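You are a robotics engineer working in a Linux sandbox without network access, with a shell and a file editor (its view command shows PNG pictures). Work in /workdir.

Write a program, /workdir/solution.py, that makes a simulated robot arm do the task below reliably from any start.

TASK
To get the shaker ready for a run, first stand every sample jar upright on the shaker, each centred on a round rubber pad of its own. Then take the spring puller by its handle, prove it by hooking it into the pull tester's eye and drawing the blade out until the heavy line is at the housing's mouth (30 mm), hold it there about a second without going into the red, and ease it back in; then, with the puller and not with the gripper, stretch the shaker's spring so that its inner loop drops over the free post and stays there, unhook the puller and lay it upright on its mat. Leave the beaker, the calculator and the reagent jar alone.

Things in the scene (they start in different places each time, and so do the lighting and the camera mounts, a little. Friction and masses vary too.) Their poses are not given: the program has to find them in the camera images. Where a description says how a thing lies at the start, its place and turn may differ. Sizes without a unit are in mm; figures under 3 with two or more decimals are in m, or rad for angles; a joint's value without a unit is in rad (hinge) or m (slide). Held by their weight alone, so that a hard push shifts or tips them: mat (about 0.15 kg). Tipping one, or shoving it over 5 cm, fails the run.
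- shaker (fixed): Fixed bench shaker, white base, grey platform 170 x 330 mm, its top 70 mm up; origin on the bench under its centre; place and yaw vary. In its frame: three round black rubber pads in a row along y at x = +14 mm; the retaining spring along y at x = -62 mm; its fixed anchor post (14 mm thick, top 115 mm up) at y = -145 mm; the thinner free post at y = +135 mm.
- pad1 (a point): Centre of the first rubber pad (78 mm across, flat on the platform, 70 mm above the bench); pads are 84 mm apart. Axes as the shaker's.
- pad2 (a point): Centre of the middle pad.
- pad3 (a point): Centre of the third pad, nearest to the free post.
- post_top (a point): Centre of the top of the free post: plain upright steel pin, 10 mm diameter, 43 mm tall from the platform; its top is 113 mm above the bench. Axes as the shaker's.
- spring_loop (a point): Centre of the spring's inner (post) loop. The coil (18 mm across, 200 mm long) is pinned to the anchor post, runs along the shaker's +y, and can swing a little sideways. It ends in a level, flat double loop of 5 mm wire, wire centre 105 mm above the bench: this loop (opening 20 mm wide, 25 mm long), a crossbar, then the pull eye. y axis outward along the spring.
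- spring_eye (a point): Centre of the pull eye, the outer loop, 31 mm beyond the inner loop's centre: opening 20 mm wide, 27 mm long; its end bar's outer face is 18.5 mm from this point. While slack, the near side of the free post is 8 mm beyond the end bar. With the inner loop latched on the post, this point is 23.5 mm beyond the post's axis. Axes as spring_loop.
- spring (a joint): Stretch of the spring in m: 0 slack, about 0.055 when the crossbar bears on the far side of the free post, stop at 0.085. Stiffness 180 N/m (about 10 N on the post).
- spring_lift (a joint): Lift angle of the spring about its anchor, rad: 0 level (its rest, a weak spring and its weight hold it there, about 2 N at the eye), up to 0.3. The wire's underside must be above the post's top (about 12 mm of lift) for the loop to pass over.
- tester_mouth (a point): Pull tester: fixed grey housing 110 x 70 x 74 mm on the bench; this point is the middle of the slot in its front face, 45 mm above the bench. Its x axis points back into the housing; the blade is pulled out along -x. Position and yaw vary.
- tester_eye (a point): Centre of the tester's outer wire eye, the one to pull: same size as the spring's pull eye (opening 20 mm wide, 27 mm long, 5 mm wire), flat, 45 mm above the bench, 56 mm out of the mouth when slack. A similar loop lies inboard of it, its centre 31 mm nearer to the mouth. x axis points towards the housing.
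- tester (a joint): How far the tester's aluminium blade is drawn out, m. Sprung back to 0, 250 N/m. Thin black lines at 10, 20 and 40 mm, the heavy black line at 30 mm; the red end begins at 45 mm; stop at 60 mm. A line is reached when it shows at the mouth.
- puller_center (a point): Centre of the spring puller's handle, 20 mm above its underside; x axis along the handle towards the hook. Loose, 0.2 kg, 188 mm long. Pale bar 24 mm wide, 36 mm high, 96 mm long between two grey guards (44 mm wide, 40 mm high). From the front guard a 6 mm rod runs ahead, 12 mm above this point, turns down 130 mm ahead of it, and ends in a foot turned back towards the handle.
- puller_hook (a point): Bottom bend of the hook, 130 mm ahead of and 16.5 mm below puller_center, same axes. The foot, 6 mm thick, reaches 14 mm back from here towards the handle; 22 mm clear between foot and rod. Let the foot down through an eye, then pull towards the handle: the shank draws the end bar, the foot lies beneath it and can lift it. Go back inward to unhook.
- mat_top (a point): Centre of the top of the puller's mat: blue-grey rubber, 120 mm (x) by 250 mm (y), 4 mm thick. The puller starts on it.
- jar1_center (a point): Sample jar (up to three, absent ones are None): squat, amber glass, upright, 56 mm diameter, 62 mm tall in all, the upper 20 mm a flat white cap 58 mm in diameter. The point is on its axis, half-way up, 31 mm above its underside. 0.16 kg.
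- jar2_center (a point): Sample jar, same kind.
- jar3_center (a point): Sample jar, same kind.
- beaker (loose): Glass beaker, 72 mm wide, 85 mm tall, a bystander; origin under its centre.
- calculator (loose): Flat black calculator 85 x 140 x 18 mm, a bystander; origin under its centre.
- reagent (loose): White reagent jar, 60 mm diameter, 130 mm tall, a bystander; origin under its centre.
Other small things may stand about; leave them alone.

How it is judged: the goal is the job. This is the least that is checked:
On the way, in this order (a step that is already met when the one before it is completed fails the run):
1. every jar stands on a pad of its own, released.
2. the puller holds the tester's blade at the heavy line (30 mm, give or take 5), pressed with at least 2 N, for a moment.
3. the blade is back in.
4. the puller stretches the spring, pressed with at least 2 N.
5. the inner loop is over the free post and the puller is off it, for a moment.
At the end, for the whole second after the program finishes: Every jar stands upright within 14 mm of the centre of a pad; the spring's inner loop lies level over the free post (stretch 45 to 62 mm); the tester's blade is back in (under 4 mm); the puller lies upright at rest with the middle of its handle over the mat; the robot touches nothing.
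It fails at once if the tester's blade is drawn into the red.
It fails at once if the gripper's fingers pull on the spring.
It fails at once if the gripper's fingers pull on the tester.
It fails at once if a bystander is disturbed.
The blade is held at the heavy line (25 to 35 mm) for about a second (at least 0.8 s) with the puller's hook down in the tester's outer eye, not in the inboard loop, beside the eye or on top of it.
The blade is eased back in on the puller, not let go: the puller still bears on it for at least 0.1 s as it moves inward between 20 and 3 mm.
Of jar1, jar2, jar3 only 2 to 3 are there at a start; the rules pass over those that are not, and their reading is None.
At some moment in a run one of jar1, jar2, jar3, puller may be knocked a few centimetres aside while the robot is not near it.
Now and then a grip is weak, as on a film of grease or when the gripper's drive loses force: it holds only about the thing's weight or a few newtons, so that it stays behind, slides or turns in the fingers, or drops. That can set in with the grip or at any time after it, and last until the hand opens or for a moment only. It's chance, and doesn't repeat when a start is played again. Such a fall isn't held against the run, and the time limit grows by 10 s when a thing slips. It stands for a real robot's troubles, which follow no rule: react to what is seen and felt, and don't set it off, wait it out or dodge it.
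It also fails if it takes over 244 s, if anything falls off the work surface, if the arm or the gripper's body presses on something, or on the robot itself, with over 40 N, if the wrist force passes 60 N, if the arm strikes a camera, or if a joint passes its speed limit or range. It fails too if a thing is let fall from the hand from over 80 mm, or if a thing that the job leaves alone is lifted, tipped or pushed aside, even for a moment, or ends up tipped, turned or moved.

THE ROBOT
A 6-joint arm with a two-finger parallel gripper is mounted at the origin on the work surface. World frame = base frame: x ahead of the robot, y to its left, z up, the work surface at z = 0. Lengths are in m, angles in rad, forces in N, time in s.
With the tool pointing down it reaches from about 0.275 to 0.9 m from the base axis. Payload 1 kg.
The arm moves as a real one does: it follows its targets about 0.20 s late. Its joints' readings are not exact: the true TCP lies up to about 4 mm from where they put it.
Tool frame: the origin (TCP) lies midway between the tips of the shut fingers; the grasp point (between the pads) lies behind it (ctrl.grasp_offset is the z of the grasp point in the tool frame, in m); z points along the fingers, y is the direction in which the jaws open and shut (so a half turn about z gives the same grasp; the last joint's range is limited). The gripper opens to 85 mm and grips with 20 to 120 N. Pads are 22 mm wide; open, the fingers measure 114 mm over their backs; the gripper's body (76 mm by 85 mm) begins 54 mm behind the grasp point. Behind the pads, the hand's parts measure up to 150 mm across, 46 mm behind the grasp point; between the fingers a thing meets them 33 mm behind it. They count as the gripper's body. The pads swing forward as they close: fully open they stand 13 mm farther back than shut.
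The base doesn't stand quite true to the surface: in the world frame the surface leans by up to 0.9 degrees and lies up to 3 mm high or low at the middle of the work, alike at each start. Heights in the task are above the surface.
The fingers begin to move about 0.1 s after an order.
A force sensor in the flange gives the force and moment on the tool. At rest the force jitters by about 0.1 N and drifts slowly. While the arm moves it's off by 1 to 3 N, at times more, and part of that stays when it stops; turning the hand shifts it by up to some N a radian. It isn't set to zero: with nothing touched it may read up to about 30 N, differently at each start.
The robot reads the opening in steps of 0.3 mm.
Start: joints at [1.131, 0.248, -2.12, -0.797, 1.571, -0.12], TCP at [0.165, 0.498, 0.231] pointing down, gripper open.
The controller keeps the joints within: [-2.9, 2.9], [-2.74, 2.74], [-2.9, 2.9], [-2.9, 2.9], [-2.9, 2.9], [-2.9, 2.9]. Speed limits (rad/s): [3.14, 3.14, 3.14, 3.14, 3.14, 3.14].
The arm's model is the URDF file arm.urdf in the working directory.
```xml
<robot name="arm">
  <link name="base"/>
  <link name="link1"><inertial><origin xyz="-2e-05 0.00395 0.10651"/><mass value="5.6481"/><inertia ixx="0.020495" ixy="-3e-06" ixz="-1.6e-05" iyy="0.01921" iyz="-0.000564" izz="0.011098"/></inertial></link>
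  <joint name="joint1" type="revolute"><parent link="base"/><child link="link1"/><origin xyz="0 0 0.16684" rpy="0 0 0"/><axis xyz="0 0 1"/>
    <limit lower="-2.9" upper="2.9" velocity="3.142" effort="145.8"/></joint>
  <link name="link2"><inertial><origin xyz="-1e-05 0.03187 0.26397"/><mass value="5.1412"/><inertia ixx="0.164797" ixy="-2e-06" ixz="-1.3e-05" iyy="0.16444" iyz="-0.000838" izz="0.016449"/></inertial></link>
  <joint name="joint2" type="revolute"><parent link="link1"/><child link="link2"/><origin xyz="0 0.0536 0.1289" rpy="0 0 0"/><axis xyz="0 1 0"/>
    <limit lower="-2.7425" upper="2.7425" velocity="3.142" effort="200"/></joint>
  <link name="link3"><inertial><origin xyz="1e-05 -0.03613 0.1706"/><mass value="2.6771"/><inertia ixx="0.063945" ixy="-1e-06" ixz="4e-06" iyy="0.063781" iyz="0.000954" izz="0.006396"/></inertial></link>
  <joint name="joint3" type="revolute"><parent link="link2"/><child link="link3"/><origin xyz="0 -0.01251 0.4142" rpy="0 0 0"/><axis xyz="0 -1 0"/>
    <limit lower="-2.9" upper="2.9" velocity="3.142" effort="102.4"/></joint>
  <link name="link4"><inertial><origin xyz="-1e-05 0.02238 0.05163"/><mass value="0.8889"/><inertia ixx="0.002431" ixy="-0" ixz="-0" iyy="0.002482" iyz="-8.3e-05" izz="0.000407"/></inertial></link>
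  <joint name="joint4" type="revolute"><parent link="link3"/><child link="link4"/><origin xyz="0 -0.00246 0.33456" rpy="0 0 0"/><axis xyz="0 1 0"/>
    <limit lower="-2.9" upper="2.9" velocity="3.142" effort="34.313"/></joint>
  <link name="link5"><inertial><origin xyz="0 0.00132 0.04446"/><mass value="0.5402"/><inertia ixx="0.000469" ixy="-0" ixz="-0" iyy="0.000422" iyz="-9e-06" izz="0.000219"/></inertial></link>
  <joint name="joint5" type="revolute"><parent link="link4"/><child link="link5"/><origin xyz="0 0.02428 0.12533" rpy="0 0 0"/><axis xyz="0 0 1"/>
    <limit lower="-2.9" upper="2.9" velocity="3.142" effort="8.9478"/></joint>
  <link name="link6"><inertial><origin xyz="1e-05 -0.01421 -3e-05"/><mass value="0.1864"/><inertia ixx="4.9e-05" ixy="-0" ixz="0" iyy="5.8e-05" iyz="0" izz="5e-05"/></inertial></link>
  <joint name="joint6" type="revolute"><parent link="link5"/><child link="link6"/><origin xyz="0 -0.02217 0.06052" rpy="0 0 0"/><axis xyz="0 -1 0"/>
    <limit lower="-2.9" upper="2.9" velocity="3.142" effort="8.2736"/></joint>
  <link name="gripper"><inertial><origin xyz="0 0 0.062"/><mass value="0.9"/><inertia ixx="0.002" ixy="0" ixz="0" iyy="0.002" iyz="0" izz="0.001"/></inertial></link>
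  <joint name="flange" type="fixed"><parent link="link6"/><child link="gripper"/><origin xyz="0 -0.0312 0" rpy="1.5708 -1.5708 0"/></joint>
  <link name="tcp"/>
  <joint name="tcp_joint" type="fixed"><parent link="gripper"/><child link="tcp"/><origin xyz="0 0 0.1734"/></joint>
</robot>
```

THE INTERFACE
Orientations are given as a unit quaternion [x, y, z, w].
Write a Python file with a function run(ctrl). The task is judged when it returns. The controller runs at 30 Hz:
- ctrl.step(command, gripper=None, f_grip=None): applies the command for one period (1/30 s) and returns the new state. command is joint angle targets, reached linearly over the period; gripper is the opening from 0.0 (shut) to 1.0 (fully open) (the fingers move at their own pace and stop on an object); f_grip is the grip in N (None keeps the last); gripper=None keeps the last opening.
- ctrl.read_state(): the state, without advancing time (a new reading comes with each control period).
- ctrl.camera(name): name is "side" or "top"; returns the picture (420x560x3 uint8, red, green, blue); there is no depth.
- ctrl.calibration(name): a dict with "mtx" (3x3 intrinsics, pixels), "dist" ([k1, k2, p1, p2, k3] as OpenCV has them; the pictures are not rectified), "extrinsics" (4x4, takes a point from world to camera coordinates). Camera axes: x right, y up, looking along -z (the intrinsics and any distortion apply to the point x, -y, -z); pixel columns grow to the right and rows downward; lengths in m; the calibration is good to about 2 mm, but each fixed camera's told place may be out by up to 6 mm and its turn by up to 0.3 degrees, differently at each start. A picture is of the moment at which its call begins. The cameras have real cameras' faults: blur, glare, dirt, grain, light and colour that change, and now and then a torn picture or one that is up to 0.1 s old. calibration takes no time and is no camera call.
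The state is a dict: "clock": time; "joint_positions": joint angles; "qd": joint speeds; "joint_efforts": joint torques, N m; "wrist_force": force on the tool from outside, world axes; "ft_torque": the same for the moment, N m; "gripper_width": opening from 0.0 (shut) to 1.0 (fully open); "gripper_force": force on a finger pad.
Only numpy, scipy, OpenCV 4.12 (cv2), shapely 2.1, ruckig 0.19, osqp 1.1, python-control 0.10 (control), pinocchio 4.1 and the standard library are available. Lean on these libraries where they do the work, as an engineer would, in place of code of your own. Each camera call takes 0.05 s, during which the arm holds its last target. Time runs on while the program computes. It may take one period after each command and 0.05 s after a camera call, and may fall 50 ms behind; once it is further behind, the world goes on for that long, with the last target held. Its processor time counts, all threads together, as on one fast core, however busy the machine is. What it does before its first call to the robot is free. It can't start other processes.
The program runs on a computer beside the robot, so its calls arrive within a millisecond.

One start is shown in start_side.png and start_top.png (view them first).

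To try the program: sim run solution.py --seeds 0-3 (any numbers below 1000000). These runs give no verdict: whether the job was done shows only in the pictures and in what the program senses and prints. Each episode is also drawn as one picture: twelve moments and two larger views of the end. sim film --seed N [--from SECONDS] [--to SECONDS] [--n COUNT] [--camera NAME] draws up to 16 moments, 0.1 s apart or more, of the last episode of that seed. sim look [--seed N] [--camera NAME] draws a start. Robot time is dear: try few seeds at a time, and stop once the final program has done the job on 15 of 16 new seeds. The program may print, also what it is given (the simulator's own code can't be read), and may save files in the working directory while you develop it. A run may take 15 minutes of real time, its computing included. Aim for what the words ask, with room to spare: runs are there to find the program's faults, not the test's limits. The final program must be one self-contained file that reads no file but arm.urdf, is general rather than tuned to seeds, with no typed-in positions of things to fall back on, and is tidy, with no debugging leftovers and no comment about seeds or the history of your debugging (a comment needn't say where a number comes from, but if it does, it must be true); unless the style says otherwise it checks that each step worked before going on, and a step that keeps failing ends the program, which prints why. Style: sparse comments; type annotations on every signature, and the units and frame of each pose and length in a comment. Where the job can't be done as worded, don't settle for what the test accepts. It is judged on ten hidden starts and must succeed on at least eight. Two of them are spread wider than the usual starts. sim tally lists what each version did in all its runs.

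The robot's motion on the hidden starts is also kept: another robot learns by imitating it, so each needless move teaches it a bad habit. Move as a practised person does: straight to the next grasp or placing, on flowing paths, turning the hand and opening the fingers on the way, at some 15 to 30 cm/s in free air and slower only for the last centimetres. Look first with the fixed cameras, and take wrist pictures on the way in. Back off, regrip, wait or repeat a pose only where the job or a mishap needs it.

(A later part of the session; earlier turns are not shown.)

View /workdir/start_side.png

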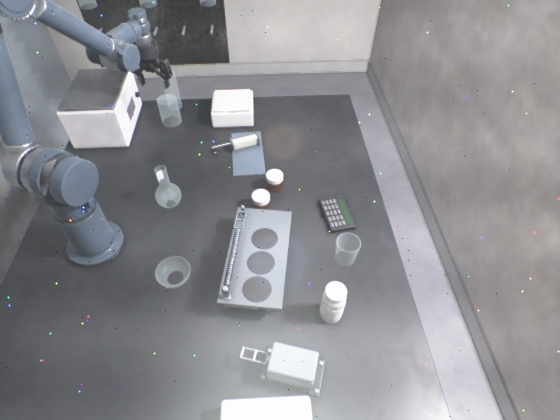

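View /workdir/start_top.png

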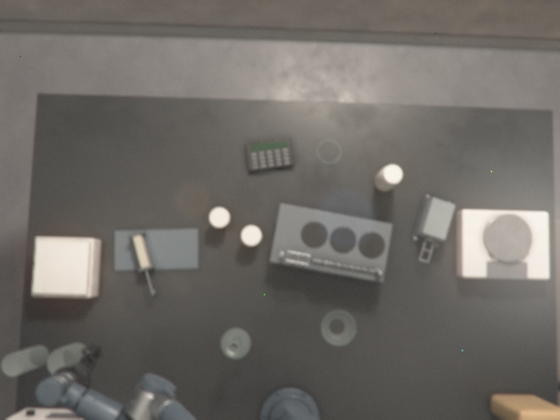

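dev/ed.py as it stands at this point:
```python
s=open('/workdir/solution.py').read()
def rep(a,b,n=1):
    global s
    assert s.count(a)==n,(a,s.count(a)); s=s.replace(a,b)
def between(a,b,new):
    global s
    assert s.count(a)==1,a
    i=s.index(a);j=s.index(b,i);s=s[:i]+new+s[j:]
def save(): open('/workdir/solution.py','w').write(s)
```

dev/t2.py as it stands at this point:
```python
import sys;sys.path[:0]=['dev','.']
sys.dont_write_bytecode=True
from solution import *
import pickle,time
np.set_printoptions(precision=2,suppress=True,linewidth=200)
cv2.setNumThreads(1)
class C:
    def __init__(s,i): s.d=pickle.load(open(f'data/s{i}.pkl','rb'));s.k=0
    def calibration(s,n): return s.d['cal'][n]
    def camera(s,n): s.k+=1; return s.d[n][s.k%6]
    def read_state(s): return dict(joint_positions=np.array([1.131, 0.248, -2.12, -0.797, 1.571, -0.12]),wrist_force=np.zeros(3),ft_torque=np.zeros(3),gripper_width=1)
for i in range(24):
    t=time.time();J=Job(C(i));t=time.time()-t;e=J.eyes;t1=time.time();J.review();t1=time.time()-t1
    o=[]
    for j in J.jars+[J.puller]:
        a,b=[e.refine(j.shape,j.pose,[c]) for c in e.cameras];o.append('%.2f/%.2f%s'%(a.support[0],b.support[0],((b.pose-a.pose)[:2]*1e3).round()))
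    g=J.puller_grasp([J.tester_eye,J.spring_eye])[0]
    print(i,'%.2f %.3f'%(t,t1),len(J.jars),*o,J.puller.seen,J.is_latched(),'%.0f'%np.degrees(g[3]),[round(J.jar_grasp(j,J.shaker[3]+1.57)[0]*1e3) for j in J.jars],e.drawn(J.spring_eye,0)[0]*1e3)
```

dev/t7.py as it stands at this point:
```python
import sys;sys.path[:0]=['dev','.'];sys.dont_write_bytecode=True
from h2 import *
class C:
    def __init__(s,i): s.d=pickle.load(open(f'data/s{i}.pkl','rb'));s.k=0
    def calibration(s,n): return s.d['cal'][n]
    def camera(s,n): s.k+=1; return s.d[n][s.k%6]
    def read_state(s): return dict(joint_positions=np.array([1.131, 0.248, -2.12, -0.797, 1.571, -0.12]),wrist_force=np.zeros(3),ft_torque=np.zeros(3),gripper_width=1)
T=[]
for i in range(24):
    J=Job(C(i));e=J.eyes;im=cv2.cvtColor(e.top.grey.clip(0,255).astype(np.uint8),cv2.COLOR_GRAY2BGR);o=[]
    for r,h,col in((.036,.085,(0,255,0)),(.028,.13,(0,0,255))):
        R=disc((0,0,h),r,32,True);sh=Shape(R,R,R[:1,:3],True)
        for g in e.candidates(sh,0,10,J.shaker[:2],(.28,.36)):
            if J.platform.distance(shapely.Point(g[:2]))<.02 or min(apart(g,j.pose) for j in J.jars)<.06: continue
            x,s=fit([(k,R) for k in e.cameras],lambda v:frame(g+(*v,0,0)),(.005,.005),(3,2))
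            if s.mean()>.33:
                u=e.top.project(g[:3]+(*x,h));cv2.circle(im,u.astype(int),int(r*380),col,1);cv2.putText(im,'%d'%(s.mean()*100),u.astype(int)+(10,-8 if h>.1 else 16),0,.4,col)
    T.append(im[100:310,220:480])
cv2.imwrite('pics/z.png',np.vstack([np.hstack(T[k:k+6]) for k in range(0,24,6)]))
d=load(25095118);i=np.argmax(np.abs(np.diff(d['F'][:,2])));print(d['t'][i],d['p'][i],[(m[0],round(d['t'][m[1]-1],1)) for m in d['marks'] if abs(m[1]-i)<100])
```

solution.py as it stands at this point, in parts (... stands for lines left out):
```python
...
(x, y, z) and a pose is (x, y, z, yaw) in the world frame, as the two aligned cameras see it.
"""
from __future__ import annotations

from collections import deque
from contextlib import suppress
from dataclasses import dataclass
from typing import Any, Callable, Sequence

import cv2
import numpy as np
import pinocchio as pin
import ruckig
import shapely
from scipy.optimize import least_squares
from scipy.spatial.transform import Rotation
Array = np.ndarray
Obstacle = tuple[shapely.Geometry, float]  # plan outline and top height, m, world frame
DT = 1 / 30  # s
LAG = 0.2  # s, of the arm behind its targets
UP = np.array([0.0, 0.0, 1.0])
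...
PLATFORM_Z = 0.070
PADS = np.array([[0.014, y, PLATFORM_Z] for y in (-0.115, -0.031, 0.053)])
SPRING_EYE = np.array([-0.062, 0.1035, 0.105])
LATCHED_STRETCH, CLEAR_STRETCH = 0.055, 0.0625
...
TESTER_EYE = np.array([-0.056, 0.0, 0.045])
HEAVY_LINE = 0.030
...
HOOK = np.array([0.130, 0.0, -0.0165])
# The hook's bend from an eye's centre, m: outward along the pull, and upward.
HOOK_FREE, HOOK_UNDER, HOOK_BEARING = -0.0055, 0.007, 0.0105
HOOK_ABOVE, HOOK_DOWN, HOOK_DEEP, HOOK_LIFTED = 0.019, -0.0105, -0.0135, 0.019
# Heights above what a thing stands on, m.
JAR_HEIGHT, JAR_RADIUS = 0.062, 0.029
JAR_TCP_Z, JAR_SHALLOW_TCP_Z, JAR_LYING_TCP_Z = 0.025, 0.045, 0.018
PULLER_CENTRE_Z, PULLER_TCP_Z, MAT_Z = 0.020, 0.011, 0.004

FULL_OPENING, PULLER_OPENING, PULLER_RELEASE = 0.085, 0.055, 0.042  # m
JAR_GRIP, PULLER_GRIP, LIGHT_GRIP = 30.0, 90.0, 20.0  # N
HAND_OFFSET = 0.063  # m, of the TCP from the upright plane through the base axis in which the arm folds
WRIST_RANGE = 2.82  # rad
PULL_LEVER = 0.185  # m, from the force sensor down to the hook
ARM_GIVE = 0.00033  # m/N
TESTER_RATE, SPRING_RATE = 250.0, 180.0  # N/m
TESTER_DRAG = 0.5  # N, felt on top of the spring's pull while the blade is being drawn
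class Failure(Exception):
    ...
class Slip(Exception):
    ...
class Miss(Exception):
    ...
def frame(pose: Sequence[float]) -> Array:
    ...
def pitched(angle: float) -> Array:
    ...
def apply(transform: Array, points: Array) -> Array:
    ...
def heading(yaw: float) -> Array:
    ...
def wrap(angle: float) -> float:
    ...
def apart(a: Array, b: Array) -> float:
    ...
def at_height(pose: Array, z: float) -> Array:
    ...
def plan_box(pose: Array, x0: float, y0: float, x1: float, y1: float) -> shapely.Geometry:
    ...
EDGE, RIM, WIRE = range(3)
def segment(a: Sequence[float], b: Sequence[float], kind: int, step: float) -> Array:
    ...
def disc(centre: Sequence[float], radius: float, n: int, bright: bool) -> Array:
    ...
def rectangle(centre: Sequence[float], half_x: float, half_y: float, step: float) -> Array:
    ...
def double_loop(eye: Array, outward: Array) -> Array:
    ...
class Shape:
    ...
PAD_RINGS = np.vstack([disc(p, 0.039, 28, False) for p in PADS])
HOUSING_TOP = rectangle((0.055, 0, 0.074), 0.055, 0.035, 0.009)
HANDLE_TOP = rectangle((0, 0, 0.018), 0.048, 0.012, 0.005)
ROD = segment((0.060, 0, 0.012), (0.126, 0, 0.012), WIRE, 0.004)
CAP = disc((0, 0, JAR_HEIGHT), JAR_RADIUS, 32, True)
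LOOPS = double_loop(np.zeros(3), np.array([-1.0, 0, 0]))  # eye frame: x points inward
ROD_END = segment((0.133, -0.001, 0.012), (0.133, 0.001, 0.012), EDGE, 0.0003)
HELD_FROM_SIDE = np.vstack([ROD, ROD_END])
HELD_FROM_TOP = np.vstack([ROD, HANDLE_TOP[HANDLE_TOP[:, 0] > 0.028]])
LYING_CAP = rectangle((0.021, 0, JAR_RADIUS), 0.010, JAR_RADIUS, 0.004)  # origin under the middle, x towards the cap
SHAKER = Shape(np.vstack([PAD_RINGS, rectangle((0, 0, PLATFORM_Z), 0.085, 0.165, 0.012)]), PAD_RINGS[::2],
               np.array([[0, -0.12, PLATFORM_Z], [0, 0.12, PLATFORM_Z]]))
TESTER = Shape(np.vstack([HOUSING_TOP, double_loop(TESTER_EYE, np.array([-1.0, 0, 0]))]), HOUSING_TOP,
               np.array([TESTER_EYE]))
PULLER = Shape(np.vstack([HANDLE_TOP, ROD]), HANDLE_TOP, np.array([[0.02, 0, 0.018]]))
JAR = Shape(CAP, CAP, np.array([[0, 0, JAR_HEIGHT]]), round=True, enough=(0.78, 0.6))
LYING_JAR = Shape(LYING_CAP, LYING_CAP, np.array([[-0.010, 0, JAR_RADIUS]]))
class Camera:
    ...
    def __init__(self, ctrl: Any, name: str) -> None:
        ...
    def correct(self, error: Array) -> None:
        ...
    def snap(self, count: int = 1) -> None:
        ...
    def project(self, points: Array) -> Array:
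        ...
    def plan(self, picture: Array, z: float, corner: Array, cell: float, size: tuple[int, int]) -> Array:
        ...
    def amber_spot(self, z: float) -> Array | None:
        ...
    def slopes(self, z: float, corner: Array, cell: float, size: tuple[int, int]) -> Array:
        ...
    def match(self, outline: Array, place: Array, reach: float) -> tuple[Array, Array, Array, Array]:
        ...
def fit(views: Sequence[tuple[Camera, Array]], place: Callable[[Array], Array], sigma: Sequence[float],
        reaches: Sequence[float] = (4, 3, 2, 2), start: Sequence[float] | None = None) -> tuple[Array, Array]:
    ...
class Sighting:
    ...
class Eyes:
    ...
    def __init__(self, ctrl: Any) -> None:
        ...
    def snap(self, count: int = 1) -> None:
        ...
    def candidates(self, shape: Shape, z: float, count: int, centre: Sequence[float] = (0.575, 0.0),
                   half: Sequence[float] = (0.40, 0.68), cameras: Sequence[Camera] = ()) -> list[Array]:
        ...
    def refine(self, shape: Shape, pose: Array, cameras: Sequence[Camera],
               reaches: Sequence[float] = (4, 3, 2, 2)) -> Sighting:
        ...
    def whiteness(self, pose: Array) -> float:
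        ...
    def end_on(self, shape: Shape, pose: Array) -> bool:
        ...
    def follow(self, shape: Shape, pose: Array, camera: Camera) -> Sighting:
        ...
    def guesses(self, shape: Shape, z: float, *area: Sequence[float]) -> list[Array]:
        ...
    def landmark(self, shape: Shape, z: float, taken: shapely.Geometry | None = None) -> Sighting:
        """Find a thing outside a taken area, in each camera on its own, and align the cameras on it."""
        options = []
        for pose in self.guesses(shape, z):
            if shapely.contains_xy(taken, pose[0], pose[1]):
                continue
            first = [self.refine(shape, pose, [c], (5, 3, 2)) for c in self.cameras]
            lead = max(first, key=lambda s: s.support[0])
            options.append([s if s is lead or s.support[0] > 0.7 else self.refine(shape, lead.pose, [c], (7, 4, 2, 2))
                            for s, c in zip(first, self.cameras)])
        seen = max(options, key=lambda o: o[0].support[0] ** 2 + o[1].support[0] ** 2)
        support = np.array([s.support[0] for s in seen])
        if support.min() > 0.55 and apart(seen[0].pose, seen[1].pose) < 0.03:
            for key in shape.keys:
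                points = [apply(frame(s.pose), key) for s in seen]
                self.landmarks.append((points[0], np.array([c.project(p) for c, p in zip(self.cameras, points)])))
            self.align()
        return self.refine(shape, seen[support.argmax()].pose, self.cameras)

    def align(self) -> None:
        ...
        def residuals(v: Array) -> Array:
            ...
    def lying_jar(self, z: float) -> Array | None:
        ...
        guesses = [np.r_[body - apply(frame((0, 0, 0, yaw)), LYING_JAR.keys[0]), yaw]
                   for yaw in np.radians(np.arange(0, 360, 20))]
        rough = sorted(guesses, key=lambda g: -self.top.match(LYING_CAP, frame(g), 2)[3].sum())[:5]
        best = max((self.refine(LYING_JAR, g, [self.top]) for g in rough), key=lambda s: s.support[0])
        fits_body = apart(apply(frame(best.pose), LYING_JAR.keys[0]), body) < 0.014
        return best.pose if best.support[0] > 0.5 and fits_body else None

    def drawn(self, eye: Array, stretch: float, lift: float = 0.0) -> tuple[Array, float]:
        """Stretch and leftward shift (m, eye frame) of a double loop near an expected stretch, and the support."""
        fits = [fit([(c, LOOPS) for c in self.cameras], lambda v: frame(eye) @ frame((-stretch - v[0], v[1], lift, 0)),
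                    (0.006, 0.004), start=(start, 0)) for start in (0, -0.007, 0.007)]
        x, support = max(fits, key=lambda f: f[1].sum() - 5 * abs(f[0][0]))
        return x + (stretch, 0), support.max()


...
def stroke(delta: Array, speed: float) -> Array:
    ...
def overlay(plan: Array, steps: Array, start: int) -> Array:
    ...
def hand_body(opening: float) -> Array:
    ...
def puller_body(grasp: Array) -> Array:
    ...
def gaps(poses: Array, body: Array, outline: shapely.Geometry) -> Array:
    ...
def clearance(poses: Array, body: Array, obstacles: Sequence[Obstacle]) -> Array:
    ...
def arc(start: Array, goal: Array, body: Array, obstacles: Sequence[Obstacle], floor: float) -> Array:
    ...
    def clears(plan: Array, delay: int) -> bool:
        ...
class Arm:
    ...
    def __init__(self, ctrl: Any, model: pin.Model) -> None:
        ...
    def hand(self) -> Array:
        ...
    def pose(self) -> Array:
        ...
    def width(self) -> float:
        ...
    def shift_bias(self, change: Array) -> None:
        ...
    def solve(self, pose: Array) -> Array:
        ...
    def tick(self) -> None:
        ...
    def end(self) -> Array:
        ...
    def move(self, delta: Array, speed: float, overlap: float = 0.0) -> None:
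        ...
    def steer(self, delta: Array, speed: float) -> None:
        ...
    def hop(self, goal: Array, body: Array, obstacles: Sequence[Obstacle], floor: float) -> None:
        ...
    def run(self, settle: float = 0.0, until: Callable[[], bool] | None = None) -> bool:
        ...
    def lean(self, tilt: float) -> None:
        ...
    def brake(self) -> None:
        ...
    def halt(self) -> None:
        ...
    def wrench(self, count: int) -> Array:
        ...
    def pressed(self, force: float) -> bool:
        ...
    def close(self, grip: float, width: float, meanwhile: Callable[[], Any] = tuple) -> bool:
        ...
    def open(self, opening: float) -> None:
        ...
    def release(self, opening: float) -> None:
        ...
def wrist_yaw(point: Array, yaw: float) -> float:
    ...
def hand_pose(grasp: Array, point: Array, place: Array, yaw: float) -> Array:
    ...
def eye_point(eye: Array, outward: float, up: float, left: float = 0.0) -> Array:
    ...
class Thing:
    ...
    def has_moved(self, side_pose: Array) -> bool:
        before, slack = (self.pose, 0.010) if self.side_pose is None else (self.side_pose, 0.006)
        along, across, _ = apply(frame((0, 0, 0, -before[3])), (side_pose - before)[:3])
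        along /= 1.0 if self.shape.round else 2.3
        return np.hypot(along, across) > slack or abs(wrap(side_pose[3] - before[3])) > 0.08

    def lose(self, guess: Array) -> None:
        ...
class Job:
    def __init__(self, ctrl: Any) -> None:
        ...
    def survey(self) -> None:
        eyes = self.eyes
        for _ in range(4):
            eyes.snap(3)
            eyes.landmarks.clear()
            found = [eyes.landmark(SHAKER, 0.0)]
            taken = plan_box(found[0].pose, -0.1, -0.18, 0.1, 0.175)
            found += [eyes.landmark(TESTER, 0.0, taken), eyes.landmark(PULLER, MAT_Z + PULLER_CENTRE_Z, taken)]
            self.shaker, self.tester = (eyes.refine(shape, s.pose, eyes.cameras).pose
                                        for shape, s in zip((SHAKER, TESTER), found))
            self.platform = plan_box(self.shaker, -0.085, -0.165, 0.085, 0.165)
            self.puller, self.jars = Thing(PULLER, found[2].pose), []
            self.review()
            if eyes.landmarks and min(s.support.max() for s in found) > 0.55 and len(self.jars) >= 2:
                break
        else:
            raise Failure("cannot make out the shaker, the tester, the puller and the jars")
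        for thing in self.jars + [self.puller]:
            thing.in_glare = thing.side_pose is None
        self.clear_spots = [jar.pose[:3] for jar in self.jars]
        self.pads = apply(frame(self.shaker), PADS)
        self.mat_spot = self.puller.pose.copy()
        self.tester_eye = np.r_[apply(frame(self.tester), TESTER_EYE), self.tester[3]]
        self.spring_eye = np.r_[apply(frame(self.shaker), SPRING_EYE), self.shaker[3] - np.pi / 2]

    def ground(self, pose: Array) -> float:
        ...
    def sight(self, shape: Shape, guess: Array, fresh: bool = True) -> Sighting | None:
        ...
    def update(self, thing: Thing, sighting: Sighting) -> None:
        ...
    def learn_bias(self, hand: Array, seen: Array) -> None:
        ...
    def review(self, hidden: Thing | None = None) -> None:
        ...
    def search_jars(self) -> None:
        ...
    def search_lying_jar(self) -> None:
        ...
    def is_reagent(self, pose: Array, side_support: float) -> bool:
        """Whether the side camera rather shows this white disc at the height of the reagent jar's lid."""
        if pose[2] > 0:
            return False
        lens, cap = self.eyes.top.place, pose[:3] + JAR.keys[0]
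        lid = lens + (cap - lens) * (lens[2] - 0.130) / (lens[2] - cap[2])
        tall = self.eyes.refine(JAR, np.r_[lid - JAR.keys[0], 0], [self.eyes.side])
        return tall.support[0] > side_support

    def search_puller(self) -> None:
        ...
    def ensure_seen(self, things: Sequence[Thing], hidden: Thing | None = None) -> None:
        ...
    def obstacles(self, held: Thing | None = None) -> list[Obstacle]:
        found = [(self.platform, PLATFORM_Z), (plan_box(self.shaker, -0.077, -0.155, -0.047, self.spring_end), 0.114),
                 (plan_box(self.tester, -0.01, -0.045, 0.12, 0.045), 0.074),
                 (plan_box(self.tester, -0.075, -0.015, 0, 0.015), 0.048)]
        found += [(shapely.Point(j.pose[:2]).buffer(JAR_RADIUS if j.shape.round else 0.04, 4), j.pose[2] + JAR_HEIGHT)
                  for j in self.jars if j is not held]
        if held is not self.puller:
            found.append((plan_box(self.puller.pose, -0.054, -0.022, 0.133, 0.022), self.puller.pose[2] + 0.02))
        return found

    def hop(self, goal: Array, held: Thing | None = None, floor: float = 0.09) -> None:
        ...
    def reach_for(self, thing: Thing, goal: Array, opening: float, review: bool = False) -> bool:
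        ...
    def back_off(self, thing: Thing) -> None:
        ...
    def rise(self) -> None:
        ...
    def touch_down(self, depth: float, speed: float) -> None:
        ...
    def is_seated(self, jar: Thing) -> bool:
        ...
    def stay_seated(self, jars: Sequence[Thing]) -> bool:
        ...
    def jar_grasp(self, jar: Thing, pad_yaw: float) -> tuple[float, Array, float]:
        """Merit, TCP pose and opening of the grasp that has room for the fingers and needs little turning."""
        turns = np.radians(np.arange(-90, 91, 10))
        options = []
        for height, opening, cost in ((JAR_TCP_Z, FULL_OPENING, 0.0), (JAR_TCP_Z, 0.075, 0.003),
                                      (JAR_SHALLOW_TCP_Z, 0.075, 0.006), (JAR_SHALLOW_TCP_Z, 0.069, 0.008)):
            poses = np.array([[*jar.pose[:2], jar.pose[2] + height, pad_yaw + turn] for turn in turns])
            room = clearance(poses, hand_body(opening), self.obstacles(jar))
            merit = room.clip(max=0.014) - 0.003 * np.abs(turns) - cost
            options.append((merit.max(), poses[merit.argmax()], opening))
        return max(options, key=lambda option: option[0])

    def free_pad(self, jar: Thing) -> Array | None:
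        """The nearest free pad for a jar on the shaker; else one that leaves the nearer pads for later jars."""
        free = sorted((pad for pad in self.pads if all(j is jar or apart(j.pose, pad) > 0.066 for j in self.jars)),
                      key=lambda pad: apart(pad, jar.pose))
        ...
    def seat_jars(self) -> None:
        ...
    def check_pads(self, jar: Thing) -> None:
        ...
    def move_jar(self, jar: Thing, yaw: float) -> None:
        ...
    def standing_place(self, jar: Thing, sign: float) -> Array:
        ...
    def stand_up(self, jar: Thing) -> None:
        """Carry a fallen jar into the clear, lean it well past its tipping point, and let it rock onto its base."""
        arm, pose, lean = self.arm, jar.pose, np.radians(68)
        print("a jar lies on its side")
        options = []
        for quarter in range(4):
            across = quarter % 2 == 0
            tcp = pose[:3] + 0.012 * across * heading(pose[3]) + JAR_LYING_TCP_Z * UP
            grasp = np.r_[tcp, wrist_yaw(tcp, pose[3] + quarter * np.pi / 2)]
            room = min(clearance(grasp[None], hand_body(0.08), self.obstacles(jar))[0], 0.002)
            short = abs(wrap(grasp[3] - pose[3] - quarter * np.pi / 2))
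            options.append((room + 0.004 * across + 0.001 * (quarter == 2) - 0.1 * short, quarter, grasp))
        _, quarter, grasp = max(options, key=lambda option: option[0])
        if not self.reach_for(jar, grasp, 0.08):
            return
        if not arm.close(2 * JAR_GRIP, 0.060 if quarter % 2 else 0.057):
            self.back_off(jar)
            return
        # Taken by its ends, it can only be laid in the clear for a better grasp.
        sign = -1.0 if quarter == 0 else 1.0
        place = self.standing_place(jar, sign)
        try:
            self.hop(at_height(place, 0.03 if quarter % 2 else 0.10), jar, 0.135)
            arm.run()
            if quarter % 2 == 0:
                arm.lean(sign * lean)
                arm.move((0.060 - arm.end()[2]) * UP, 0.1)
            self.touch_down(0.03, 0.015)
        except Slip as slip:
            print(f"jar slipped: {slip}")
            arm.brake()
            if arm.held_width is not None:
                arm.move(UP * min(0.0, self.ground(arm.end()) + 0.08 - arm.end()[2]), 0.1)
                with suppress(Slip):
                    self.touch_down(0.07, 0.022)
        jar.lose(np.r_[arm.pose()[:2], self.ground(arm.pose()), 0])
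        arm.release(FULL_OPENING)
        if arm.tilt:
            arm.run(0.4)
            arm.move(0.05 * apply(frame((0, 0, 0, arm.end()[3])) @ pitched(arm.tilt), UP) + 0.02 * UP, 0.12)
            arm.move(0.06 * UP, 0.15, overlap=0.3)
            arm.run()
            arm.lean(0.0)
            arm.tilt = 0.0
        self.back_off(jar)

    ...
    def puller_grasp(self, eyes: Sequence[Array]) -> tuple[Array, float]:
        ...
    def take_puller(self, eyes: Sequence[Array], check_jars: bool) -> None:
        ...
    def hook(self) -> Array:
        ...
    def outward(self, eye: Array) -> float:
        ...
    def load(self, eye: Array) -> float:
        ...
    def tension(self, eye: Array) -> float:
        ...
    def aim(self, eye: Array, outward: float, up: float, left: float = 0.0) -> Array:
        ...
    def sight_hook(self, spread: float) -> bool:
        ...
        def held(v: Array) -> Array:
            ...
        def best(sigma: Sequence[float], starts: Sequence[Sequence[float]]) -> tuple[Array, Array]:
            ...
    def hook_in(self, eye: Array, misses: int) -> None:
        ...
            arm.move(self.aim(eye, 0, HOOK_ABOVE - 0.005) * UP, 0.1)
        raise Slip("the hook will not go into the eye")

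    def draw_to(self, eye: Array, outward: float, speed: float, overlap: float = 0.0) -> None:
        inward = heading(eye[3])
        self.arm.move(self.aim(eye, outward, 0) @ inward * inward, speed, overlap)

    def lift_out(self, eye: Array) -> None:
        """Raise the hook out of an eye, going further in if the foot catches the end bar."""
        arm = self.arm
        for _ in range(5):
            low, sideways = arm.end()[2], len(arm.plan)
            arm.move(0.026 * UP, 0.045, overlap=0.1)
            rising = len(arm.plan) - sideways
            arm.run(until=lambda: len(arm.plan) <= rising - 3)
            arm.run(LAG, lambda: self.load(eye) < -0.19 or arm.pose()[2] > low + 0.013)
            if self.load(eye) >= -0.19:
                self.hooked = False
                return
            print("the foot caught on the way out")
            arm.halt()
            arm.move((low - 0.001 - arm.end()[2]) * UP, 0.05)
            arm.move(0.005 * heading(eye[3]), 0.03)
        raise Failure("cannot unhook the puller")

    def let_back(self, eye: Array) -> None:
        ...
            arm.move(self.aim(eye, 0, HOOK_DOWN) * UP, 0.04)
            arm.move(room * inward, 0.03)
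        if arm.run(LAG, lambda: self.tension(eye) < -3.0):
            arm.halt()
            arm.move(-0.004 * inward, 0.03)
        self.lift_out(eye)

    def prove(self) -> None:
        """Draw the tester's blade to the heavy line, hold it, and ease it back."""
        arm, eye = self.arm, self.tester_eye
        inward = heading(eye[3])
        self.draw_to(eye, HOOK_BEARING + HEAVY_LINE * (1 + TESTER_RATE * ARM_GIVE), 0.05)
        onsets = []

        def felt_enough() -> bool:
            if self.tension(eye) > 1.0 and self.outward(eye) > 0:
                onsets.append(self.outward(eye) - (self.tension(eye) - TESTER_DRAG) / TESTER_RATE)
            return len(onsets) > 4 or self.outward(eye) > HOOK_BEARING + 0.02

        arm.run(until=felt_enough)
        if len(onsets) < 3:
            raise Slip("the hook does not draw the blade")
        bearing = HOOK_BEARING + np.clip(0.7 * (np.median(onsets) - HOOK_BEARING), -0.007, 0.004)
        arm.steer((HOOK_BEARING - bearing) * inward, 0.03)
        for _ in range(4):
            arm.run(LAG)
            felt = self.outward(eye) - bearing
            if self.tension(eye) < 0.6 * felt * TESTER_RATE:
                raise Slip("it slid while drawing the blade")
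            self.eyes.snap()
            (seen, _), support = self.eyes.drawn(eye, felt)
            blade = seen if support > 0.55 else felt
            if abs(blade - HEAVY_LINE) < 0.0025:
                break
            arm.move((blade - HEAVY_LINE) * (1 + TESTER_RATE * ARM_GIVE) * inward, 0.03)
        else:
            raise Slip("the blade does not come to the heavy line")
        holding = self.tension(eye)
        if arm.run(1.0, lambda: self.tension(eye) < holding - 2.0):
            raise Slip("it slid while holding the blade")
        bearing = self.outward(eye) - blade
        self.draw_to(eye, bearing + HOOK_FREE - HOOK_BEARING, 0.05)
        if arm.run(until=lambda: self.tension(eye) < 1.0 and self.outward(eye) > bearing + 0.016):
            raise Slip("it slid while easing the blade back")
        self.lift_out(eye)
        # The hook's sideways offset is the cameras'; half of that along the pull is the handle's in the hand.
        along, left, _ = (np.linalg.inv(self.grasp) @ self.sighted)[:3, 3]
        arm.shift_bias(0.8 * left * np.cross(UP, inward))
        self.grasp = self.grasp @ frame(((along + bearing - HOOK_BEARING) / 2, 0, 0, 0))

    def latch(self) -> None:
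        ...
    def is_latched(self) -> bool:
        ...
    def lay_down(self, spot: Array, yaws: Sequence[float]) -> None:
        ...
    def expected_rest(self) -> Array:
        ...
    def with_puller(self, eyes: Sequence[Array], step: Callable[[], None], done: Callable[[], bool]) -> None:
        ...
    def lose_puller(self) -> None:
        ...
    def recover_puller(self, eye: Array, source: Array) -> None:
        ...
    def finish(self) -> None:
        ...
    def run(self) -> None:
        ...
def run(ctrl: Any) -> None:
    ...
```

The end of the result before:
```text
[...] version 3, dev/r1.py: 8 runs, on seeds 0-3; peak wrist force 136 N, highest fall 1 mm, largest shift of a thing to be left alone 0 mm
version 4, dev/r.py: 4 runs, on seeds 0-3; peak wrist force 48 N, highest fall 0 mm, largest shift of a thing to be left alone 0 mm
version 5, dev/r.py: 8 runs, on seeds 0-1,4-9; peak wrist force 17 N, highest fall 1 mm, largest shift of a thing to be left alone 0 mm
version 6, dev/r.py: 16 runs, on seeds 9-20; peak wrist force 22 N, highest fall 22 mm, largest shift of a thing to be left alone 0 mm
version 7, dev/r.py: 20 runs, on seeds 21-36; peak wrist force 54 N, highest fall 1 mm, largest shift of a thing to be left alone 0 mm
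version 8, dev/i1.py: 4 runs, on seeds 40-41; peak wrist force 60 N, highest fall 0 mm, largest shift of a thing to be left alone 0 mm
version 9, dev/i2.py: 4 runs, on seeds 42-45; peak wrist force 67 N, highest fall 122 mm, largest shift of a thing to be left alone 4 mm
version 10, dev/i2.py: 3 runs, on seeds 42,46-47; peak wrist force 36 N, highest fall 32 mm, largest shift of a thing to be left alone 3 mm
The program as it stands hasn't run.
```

```bash
cd /workdir && sed -n 1395,1450p solution.py; cat dev/i1.py dev/i2.py dev/inj.py dev/wrap.py; tail -60 dev/all.txt
```

```text
                self.puller.pose, self.puller.seen = source, True
                return
            else:
                arm.brake()
            lane = np.r_[eye_point(self.tester_eye, HOOK[0] + 0.04, 0)[:2], PULLER_CENTRE_Z, self.tester_eye[3]]
            if apart(arm.end(), lane) < apart(arm.end(), self.mat_spot):
                self.lay_down(lane, [lane[3]])
            else:
                # Side on to the side camera, which has to find it again under the hand.
                turns = np.radians([-20, 0, 20])
                self.lay_down(self.mat_spot, self.mat_spot[3] + np.r_[turns, turns + np.pi])
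        except Slip:
            self.lose_puller()
        self.back_off(self.puller)

    # -------- the whole

    def finish(self) -> None:
        """Lay the puller on its mat, and put right whatever has been knocked or has not held."""
        arm = self.arm
        for _ in range(5):
            laid = False
            if arm.held_width is not None:
                try:
                    self.lay_down(self.mat_spot, self.expected_rest()[3] + np.radians(np.arange(-180, 180, 15)))
                    laid = not arm.suspect
                except Slip as slip:
                    print(f"puller slipped: {slip}")
                    self.lose_puller()
            self.rise()
            for jar in self.jars:
                jar.seen = False
            self.ensure_seen(self.jars + [self.puller], self.puller if laid else None)
            if not self.is_latched():
                self.with_puller([self.spring_eye], self.latch, self.is_latched)
            elif apart(self.puller.pose, self.mat_spot) > 0.025:
                self.take_puller([], check_jars=False)
            elif not all(self.is_seated(jar) for jar in self.jars):
                self.seat_jars()
            else:
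                return
        raise Failure("the bench will not come to the wanted state")

    def run(self) -> None:
        self.with_puller([self.tester_eye, self.spring_eye], self.prove, lambda: False)
        self.with_puller([self.spring_eye], self.latch, self.is_latched)
        self.finish()


def run(ctrl: Any) -> None:
    cv2.setNumThreads(1)
    try:
        Job(ctrl).run()
        print("done")
    except Failure as failure:
        print(f"stopped: {failure}")
import sys; sys.path.insert(0,'/workdir/dev')
import inj
run=inj.make([('hook_in',1,1.3,'weak'),('hook_in',1,3.0,'weak'),('prove',1,1.2,'weak'),('lift_out',2,2.5,'weak'),('latch',1,2.0,'weak'),('latch',1,3.3,'weak')])
import sys; sys.path.insert(0,'/workdir/dev')
import inj,random
run=inj.make([('move_jar',2,random.SystemRandom().uniform(1.4,2.0),'drop')])
import sys; sys.path.insert(0,'/workdir/dev')
import wrap, r, numpy as np
S=r.S
def make(events):
    # (mark name, nth occurrence after the previous event, delay s, kind)
    ev=list(events);st={'from':0,'until':-1,'kind':None}
    step=wrap.Log.step
    def f(s,q,g=None,fg=None):
        if ev:
            n,k,dl,kind=ev[0];ms=[m for m in s.marks[st['from']:] if m[0]==n]
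            if len(ms)>=k and len(s.steps)-ms[k-1][1]>=dl*30:
                print('INJECT',n,dl,kind,'%.1f'%s.t);ev.pop(0);st.update({'from':len(s.marks),'until':len(s.steps)+(9 if kind=='drop' else 3),'kind':kind,'w':s.steps[-1][3]['gripper_width']})
        on=len(s.steps)<st['until']
        o=step(s,q,st['w']+.03 if on and st['kind']=='drop' else g,fg)
        if on: o=dict(o);o['gripper_force']=fg if st['kind']=='drop' else 12.
        return o
    wrap.Log.step=f
    return r.run
import sys, time, pickle, importlib, traceback, numpy as np
sys.path[:0]=['/workdir','/workdir/dev']
sys.dont_write_bytecode=True
np.set_printoptions(precision=4,suppress=True,linewidth=200)
class Log:
    def __init__(s,c): s.c=c; s.steps=[]; s.pics=[]; s.marks=[]; s.extra=[]; s.grasp_offset=c.grasp_offset; s.t=0
    def read_state(s): return s.c.read_state()
    def calibration(s,n): return s.c.calibration(n)
    def camera(s,n):
        im=s.c.camera(n); s.pics.append((n,len(s.steps),im if len(s.pics)<75 else im[:1,:1])); return im
    def step(s,q,gripper=None,f_grip=None):
        st=s.c.step(q,gripper,f_grip); s.t=st['clock']; s.steps.append((np.array(q),gripper,f_grip,st)); return st
    def mark(s,n): s.marks.append((n,len(s.steps),len(s.pics)))
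def go(ctrl,mod):
    L=Log(ctrl); CUR[:]=[L]
    try: mod.run(L)
    except Exception: print(traceback.format_exc())
    finally:
        f='/workdir/data/r%d.pkl'%(time.time()*1000%1e8); print('log',f)
        pickle.dump(dict(cal={n:CAL[n] for n in CAL},steps=L.steps,pics=L.pics,marks=L.marks,extra=L.extra),open(f,'wb'))
CAL={};CUR=[]
def start(ctrl,mod):
    CAL.update({n:ctrl.calibration(n) for n in('top','side')}); go(ctrl,mod)
seed 41 drawn, picture: /workdir/pics/film_88_41.png
2 run
seed 42: ran (78.18 s, 0.68 s of it while the program computed)
  peaks (forces smoothed over 0.04 s; joint_speed as a share of its limit): {'wrist_N': 35.53, 'joint_speed': 0.44}
  printed:
    0 survey 3j
    INJECT move_jar 1.9110126556407572 drop 12.6
    13.3 glance jar 0.30 5
    14 reach_ stopped short [ 587.6 -123.8   70.     0. ]
    jar slipped: the grip weakened
    27 take_p bias [5.8 2.6 0. ] yaw 173
    31 sight_ True [-4.1 -1.4  1.7]
    34 drawn exp 29.8 -> [29.8 -0. ] 0.92 err 0.9
    40 sight_ True [-3.9 -0.6  1.8]
    45 drawn exp 60.6 -> [60.   0.3] 0.83 err 0.6
    a jar lies on its side
    69.8 back_off
    77 finish jars off [0.2, 3.5, 8.3] puller off 4.6
    done
    log /workdir/data/r25095118.pkl
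seed 46: ran (41.11 s, 0.46 s of it while the program computed)
  peaks (forces smoothed over 0.04 s; joint_speed as a share of its limit): {'wrist_N': 14.55, 'joint_speed': 0.48}
  printed:
    0 survey 2j
    jar slipped: the grip weakened
    INJECT move_jar 1.8499911558243602 drop 11.3
    jar slipped: the grip weakened
    13.6 glance puller 0.74 17
    15 take_p bias [-0.6  3.1  0. ] yaw 11
    19 sight_ True [12.7 -0.8  1.8]
    22 drawn exp 29.9 -> [29.2  0. ] 0.81 err 1.5
    29 sight_ True [0.9 2.6 1. ]
    33 drawn exp 60.8 -> [66.4  0.1] 0.60 err -5.6
    40 finish jars off [2.8, 4.1] puller off 0.7
    done
    log /workdir/data/r25060612.pkl
seed 47: ran (73.13 s, 0.64 s of it while the program computed)
  peaks (forces smoothed over 0.04 s; joint_speed as a share of its limit): {'wrist_N': 15.26, 'joint_speed': 0.45}
  printed:
    0 survey 3j
    INJECT move_jar 1.5156050049868934 drop 11.8
    jar slipped: the grip weakened
    jar slipped: it left the fingers
    12.3 back_off
    14.3 glance jar 0.81 5
    25.0 glance puller 0.90 5
    26 take_p bias [1.7 7.1 0. ] yaw 180
    30 sight_ True [ 3.4 -2.2  1.7]
    34 drawn exp 30.0 -> [29.9 -0.1] 0.93 err 1.6
    40 sight_ True [-2.4  1.7  0.4]
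    44 drawn exp 60.7 -> [61.3  1.3] 0.80 err -0.6
    a jar lies on its side
    64.6 back_off
    72 finish jars off [0.5, 0.3, 3.8] puller off 2.7
    done
    log /workdir/data/r25088678.pkl
seed 42 drawn, picture: /workdir/pics/film_91_42.png
seed 46 drawn, picture: /workdir/pics/film_91_46.png
seed 47 drawn, picture: /workdir/pics/film_91_47.png
3 run
```

```bash
cd /workdir && sed -i '$d' dev/t7.py && sed -i 's/(.28,.36)/(.33,.45)/; s/im\[100:310,220:480\]/im[60:350,160:520]/; s/range(0,24,6)/range(0,24,4)/; s/T\[k:k+6\]/T[k:k+4]/' dev/t7.py && time python3 dev/t7.py
```

View /workdir/pics/z.png

```text

real	0m13.573s
user	0m13.856s
sys	0m0.327s
```

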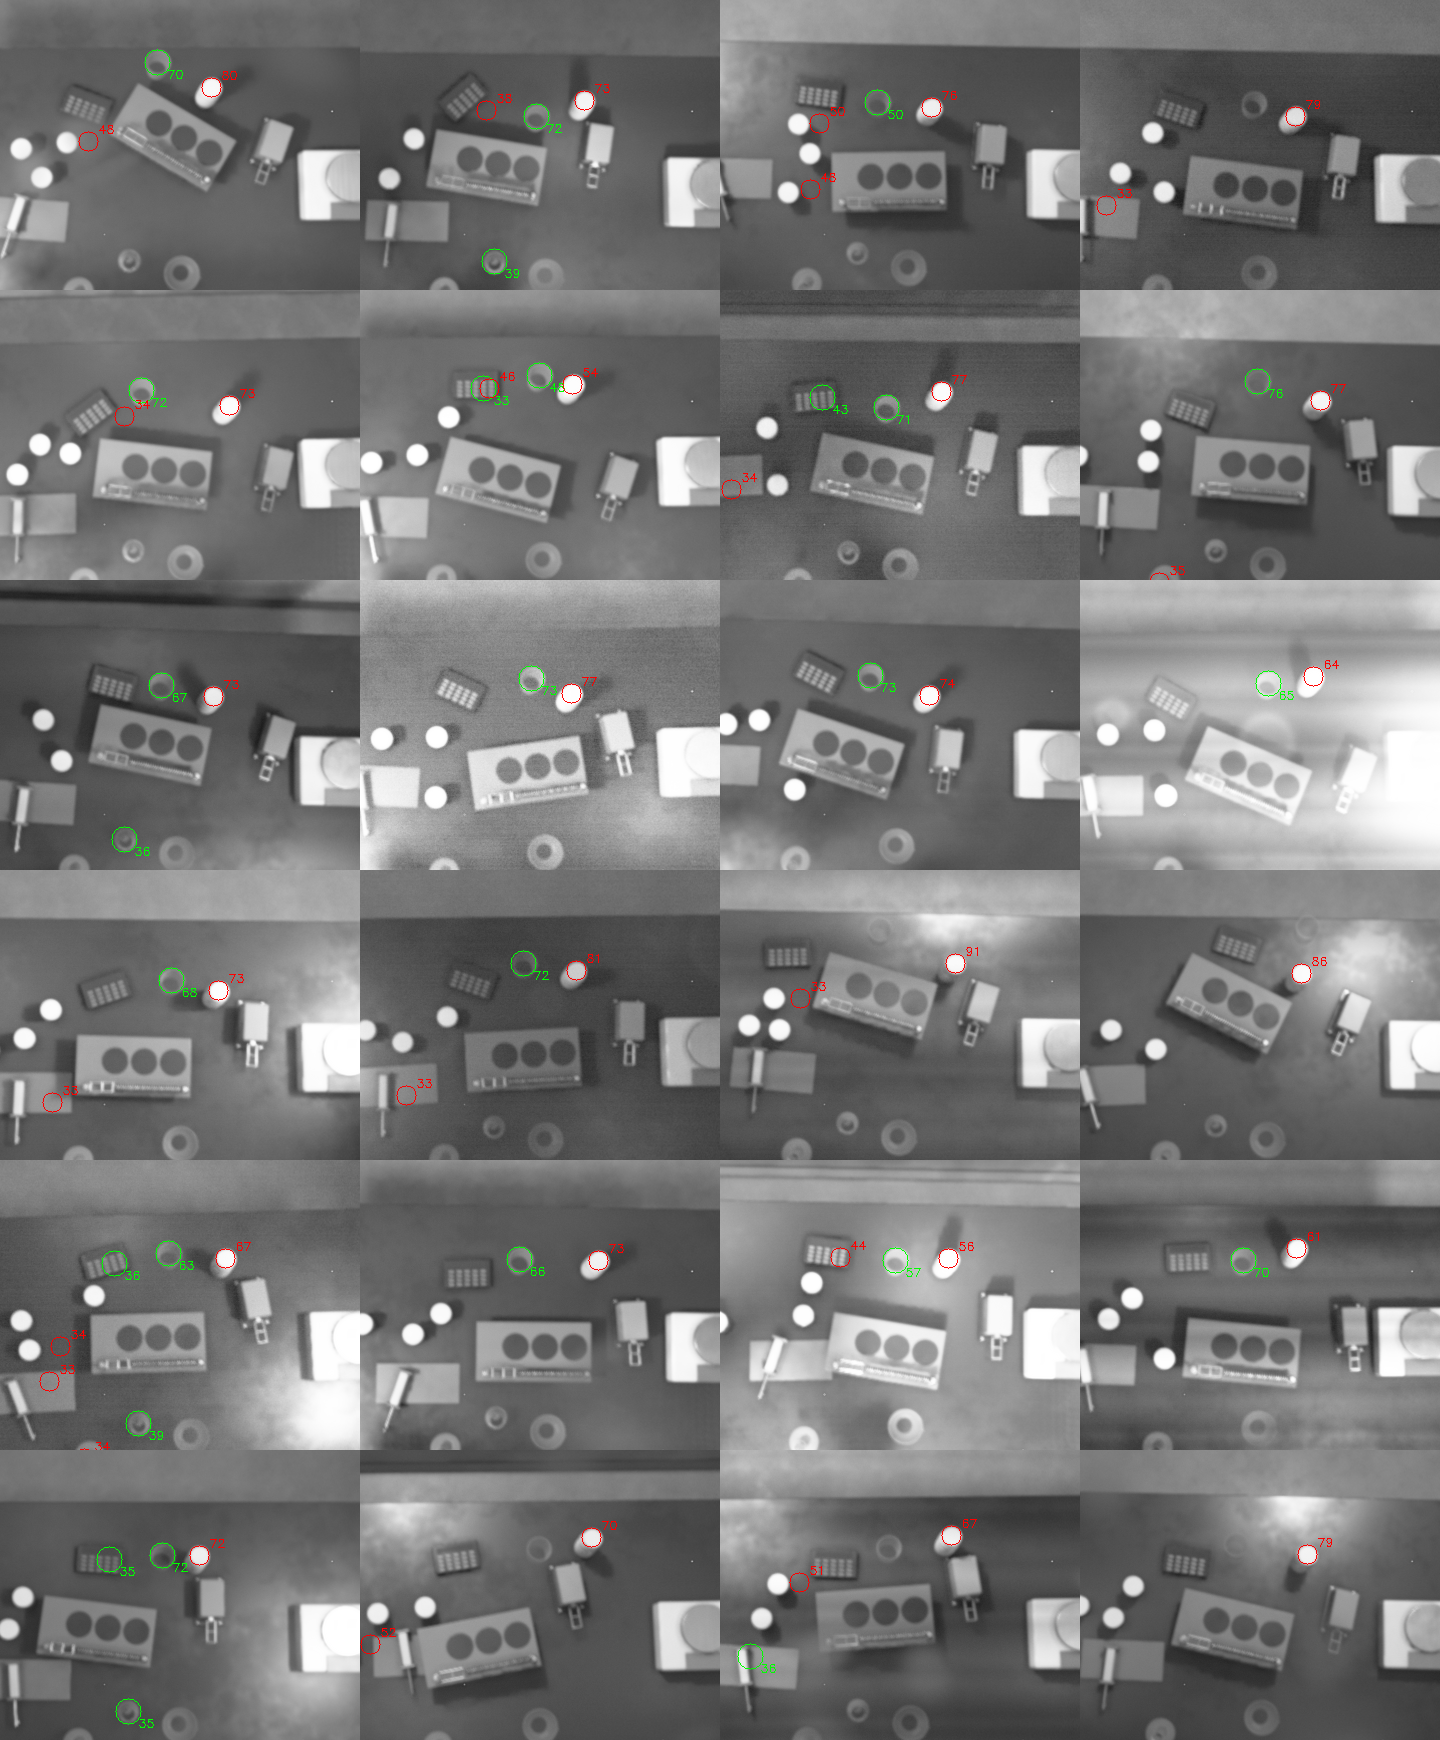

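```bash
cd /workdir && cp solution.py dev/v10.py && cat > dev/e.py <<'EOF'
import sys; sys.path.insert(0,'dev')
from ed import *
rep('''PULLER_CENTRE_Z, PULLER_TCP_Z, MAT_Z = 0.020, 0.011, 0.004
''','''PULLER_CENTRE_Z, PULLER_TCP_Z, MAT_Z = 0.020, 0.011, 0.004
BEAKER, REAGENT = (0.036, 0.085), (0.029, 0.130)  # radius and height, m
''')
rep("(lens[2] - 0.130)","(lens[2] - REAGENT[1])")
rep('''    def drawn(self, eye''','''    def cylinder(self, radius: float, height: float, centre: Array, taken: shapely.Geometry) -> Obstacle | None:
        """An upright, round bystander around a centre and outside a taken area, if both cameras show its rim."""
        rim = disc((0, 0, height), radius, 32, True)
        views, found = [(c, rim) for c in self.cameras], []
        for guess in self.candidates(Shape(rim, rim, rim[:0], round=True), 0.0, 10, centre[:2], (0.33, 0.45)):
            if not shapely.contains_xy(taken, guess[0], guess[1]):
                x, support = fit(views, lambda v: frame(guess + (*v, 0, 0)), (0.005, 0.005), (3, 2))
                found.append((support.mean(), *(guess[:2] + x)))
        support, *middle = max(found, default=(0.0,))
        return (shapely.Point(middle).buffer(radius + 0.005, 4), height) if support > 0.48 else None

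    def drawn(self, eye''')
rep('''        self.clear_spots = [jar''','''        loose = shapely.MultiPoint([thing.pose[:2] for thing in self.jars + [self.puller]])
        taken = self.platform.buffer(0.02) | loose.buffer(0.09)
        self.bystanders = list(filter(None, (eyes.cylinder(*size, self.shaker, taken) for size in (BEAKER, REAGENT))))
        self.clear_spots = [jar''')
rep('''(plan_box(self.tester, -0.075, -0.015, 0, 0.015), 0.048)]
''','''(plan_box(self.tester, -0.075, -0.015, 0, 0.015), 0.048), *self.bystanders]
''')
rep('''        along /= 1.0 if self.shape.round else 2.3
''','''        along *= 1.0 if self.shape.round else slack / 0.013
''')
between('''    def lift_out(self''','''    def prove(self''','''    def lift_out(self, eye: Array, height: float = 0.026) -> None:
        """Raise the hook out of an eye, going further in if the foot catches the end bar."""
        arm = self.arm
        for _ in range(5):
            low, sideways = arm.end()[2], len(arm.plan)
            arm.move(height * UP, 0.045, overlap=0.1)
            rising = len(arm.plan) - sideways
            arm.run(until=lambda: len(arm.plan) <= rising - 3)
            arm.run(LAG, lambda: self.load(eye) < -0.19 or arm.pose()[2] > low + height - 0.013)
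            if self.load(eye) >= -0.19:
                self.hooked = False
                return
            print("the foot caught on the way out")
            arm.halt()
            arm.move(max(low - 0.001 - arm.end()[2], -0.014) * UP, 0.05)
            arm.move(0.005 * heading(eye[3]), 0.03)
        raise Failure("cannot unhook the puller")

    def let_back(self, eye: Array) -> None:
        """After a mishap, when the hook may hang lower than it seems: give way until the pull is gone, then unhook."""
        arm, inward = self.arm, heading(eye[3])

        def force() -> Array:
            return (arm.wrench(2) - self.tare)[:3]

        def feel(delta: Array, speed: float, until: Callable[[], bool], retreat: float = 0.0) -> None:
            arm.move(delta, speed)
            if arm.run(LAG, until):
                arm.halt()
                arm.move(-retreat * delta / np.linalg.norm(delta), 0.03)

        arm.halt()
        arm.run(LAG)
        if force() @ inward > 1.2:
            feel(self.aim(eye, HOOK_FREE, 0) @ inward * inward, 0.03, lambda: force() @ inward < 0.8)
        room = min(self.aim(eye, HOOK_FREE, 0) @ inward, HOOK_BEARING - HOOK_FREE)
        if force()[2] > 1.5:
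            feel(0.010 * UP, 0.02, lambda: force()[2] < 0.8)
        elif self.hook()[2] > eye[2]:
            if room > 0.005:
                # Take the foot back from over the post before lowering the spring.
                feel(0.004 * inward, 0.03, lambda: force() @ inward < -4.0)
                room -= 0.004
            feel(self.aim(eye, 0, HOOK_DOWN) * UP, 0.03, lambda: force()[2] > 2.0, 0.002)
        if room > 0.002:
            feel(room * inward, 0.03, lambda: force() @ inward < -4.0, 0.003)
        self.lift_out(eye, 0.055)

''')
rep('''half of that along the pull is the handle's in the hand.''','''that along the pull is mostly the handle's in the hand.''')
rep('''        self.grasp = self.grasp @ frame(((along + bearing - HOOK_BEARING) / 2, 0, 0, 0))
''','''        along += bearing - HOOK_BEARING
        self.grasp = self.grasp @ frame((along - np.clip(along / 2, -0.003, 0.003), 0, 0, 0))
''')
between('''        options = []
        for quarter in range(4):''','''        if not arm.close(2 * JAR_GRIP''','''        options = []
        for quarter, opening in product(range(4), (0.08, 0.072)):
            across = quarter % 2 == 0
            for shift in (0.012, 0.0, -0.010) if across else (0.0,):
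                tcp = pose[:3] + shift * heading(pose[3]) + JAR_LYING_TCP_Z * UP
                grasp = np.r_[tcp, wrist_yaw(tcp, pose[3] + quarter * np.pi / 2)]
                room = min(clearance(grasp[None], hand_body(opening), self.obstacles(jar))[0], 0.002)
                short = abs(wrap(grasp[3] - pose[3] - quarter * np.pi / 2))
                merit = room + 0.004 * across + 0.001 * (quarter == 2) + 0.1 * (shift + 2 * opening - short)
                options.append((merit, quarter, grasp, opening, shift))
        _, quarter, grasp, opening, shift = max(options, key=lambda option: option[0])
        if not self.reach_for(jar, grasp, opening):
            return
''')
rep("arm.move((0.060 - arm.end()[2]) * UP, 0.1)","arm.move((0.049 + shift * np.sin(lean) - arm.end()[2]) * UP, 0.1)")
rep("from typing import","from itertools import product\nfrom typing import")
save()
EOF
python3 dev/e.py && python3 dev/t2.py | cut -c1-30 | head -8; awk 'length>120{print FILENAME": "FNR": "length}' solution.py; python3 -m pyflakes solution.py
```

```text
0 0.57 0.045 3 0.96/0.96[-2. -
1 0.52 0.045 2 0.97/0.90[-2.  
2 0.51 0.043 3 0.98/0.99[ 1. -
3 0.51 0.051 3 0.98/0.95[0. 0.
4 0.50 0.044 3 0.97/0.92[-2.  
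5 0.56 0.048 3 0.96/0.89[-2.  
6 0.51 0.047 2 0.95/0.94[1. 2.
7 0.51 0.047 3 0.96/0.91[0. 2.
solution.py: 468: 122
solution.py: 757: 128
solution.py: 871: 122
solution.py: 1098: 127
solution.py: 1165: 130
```

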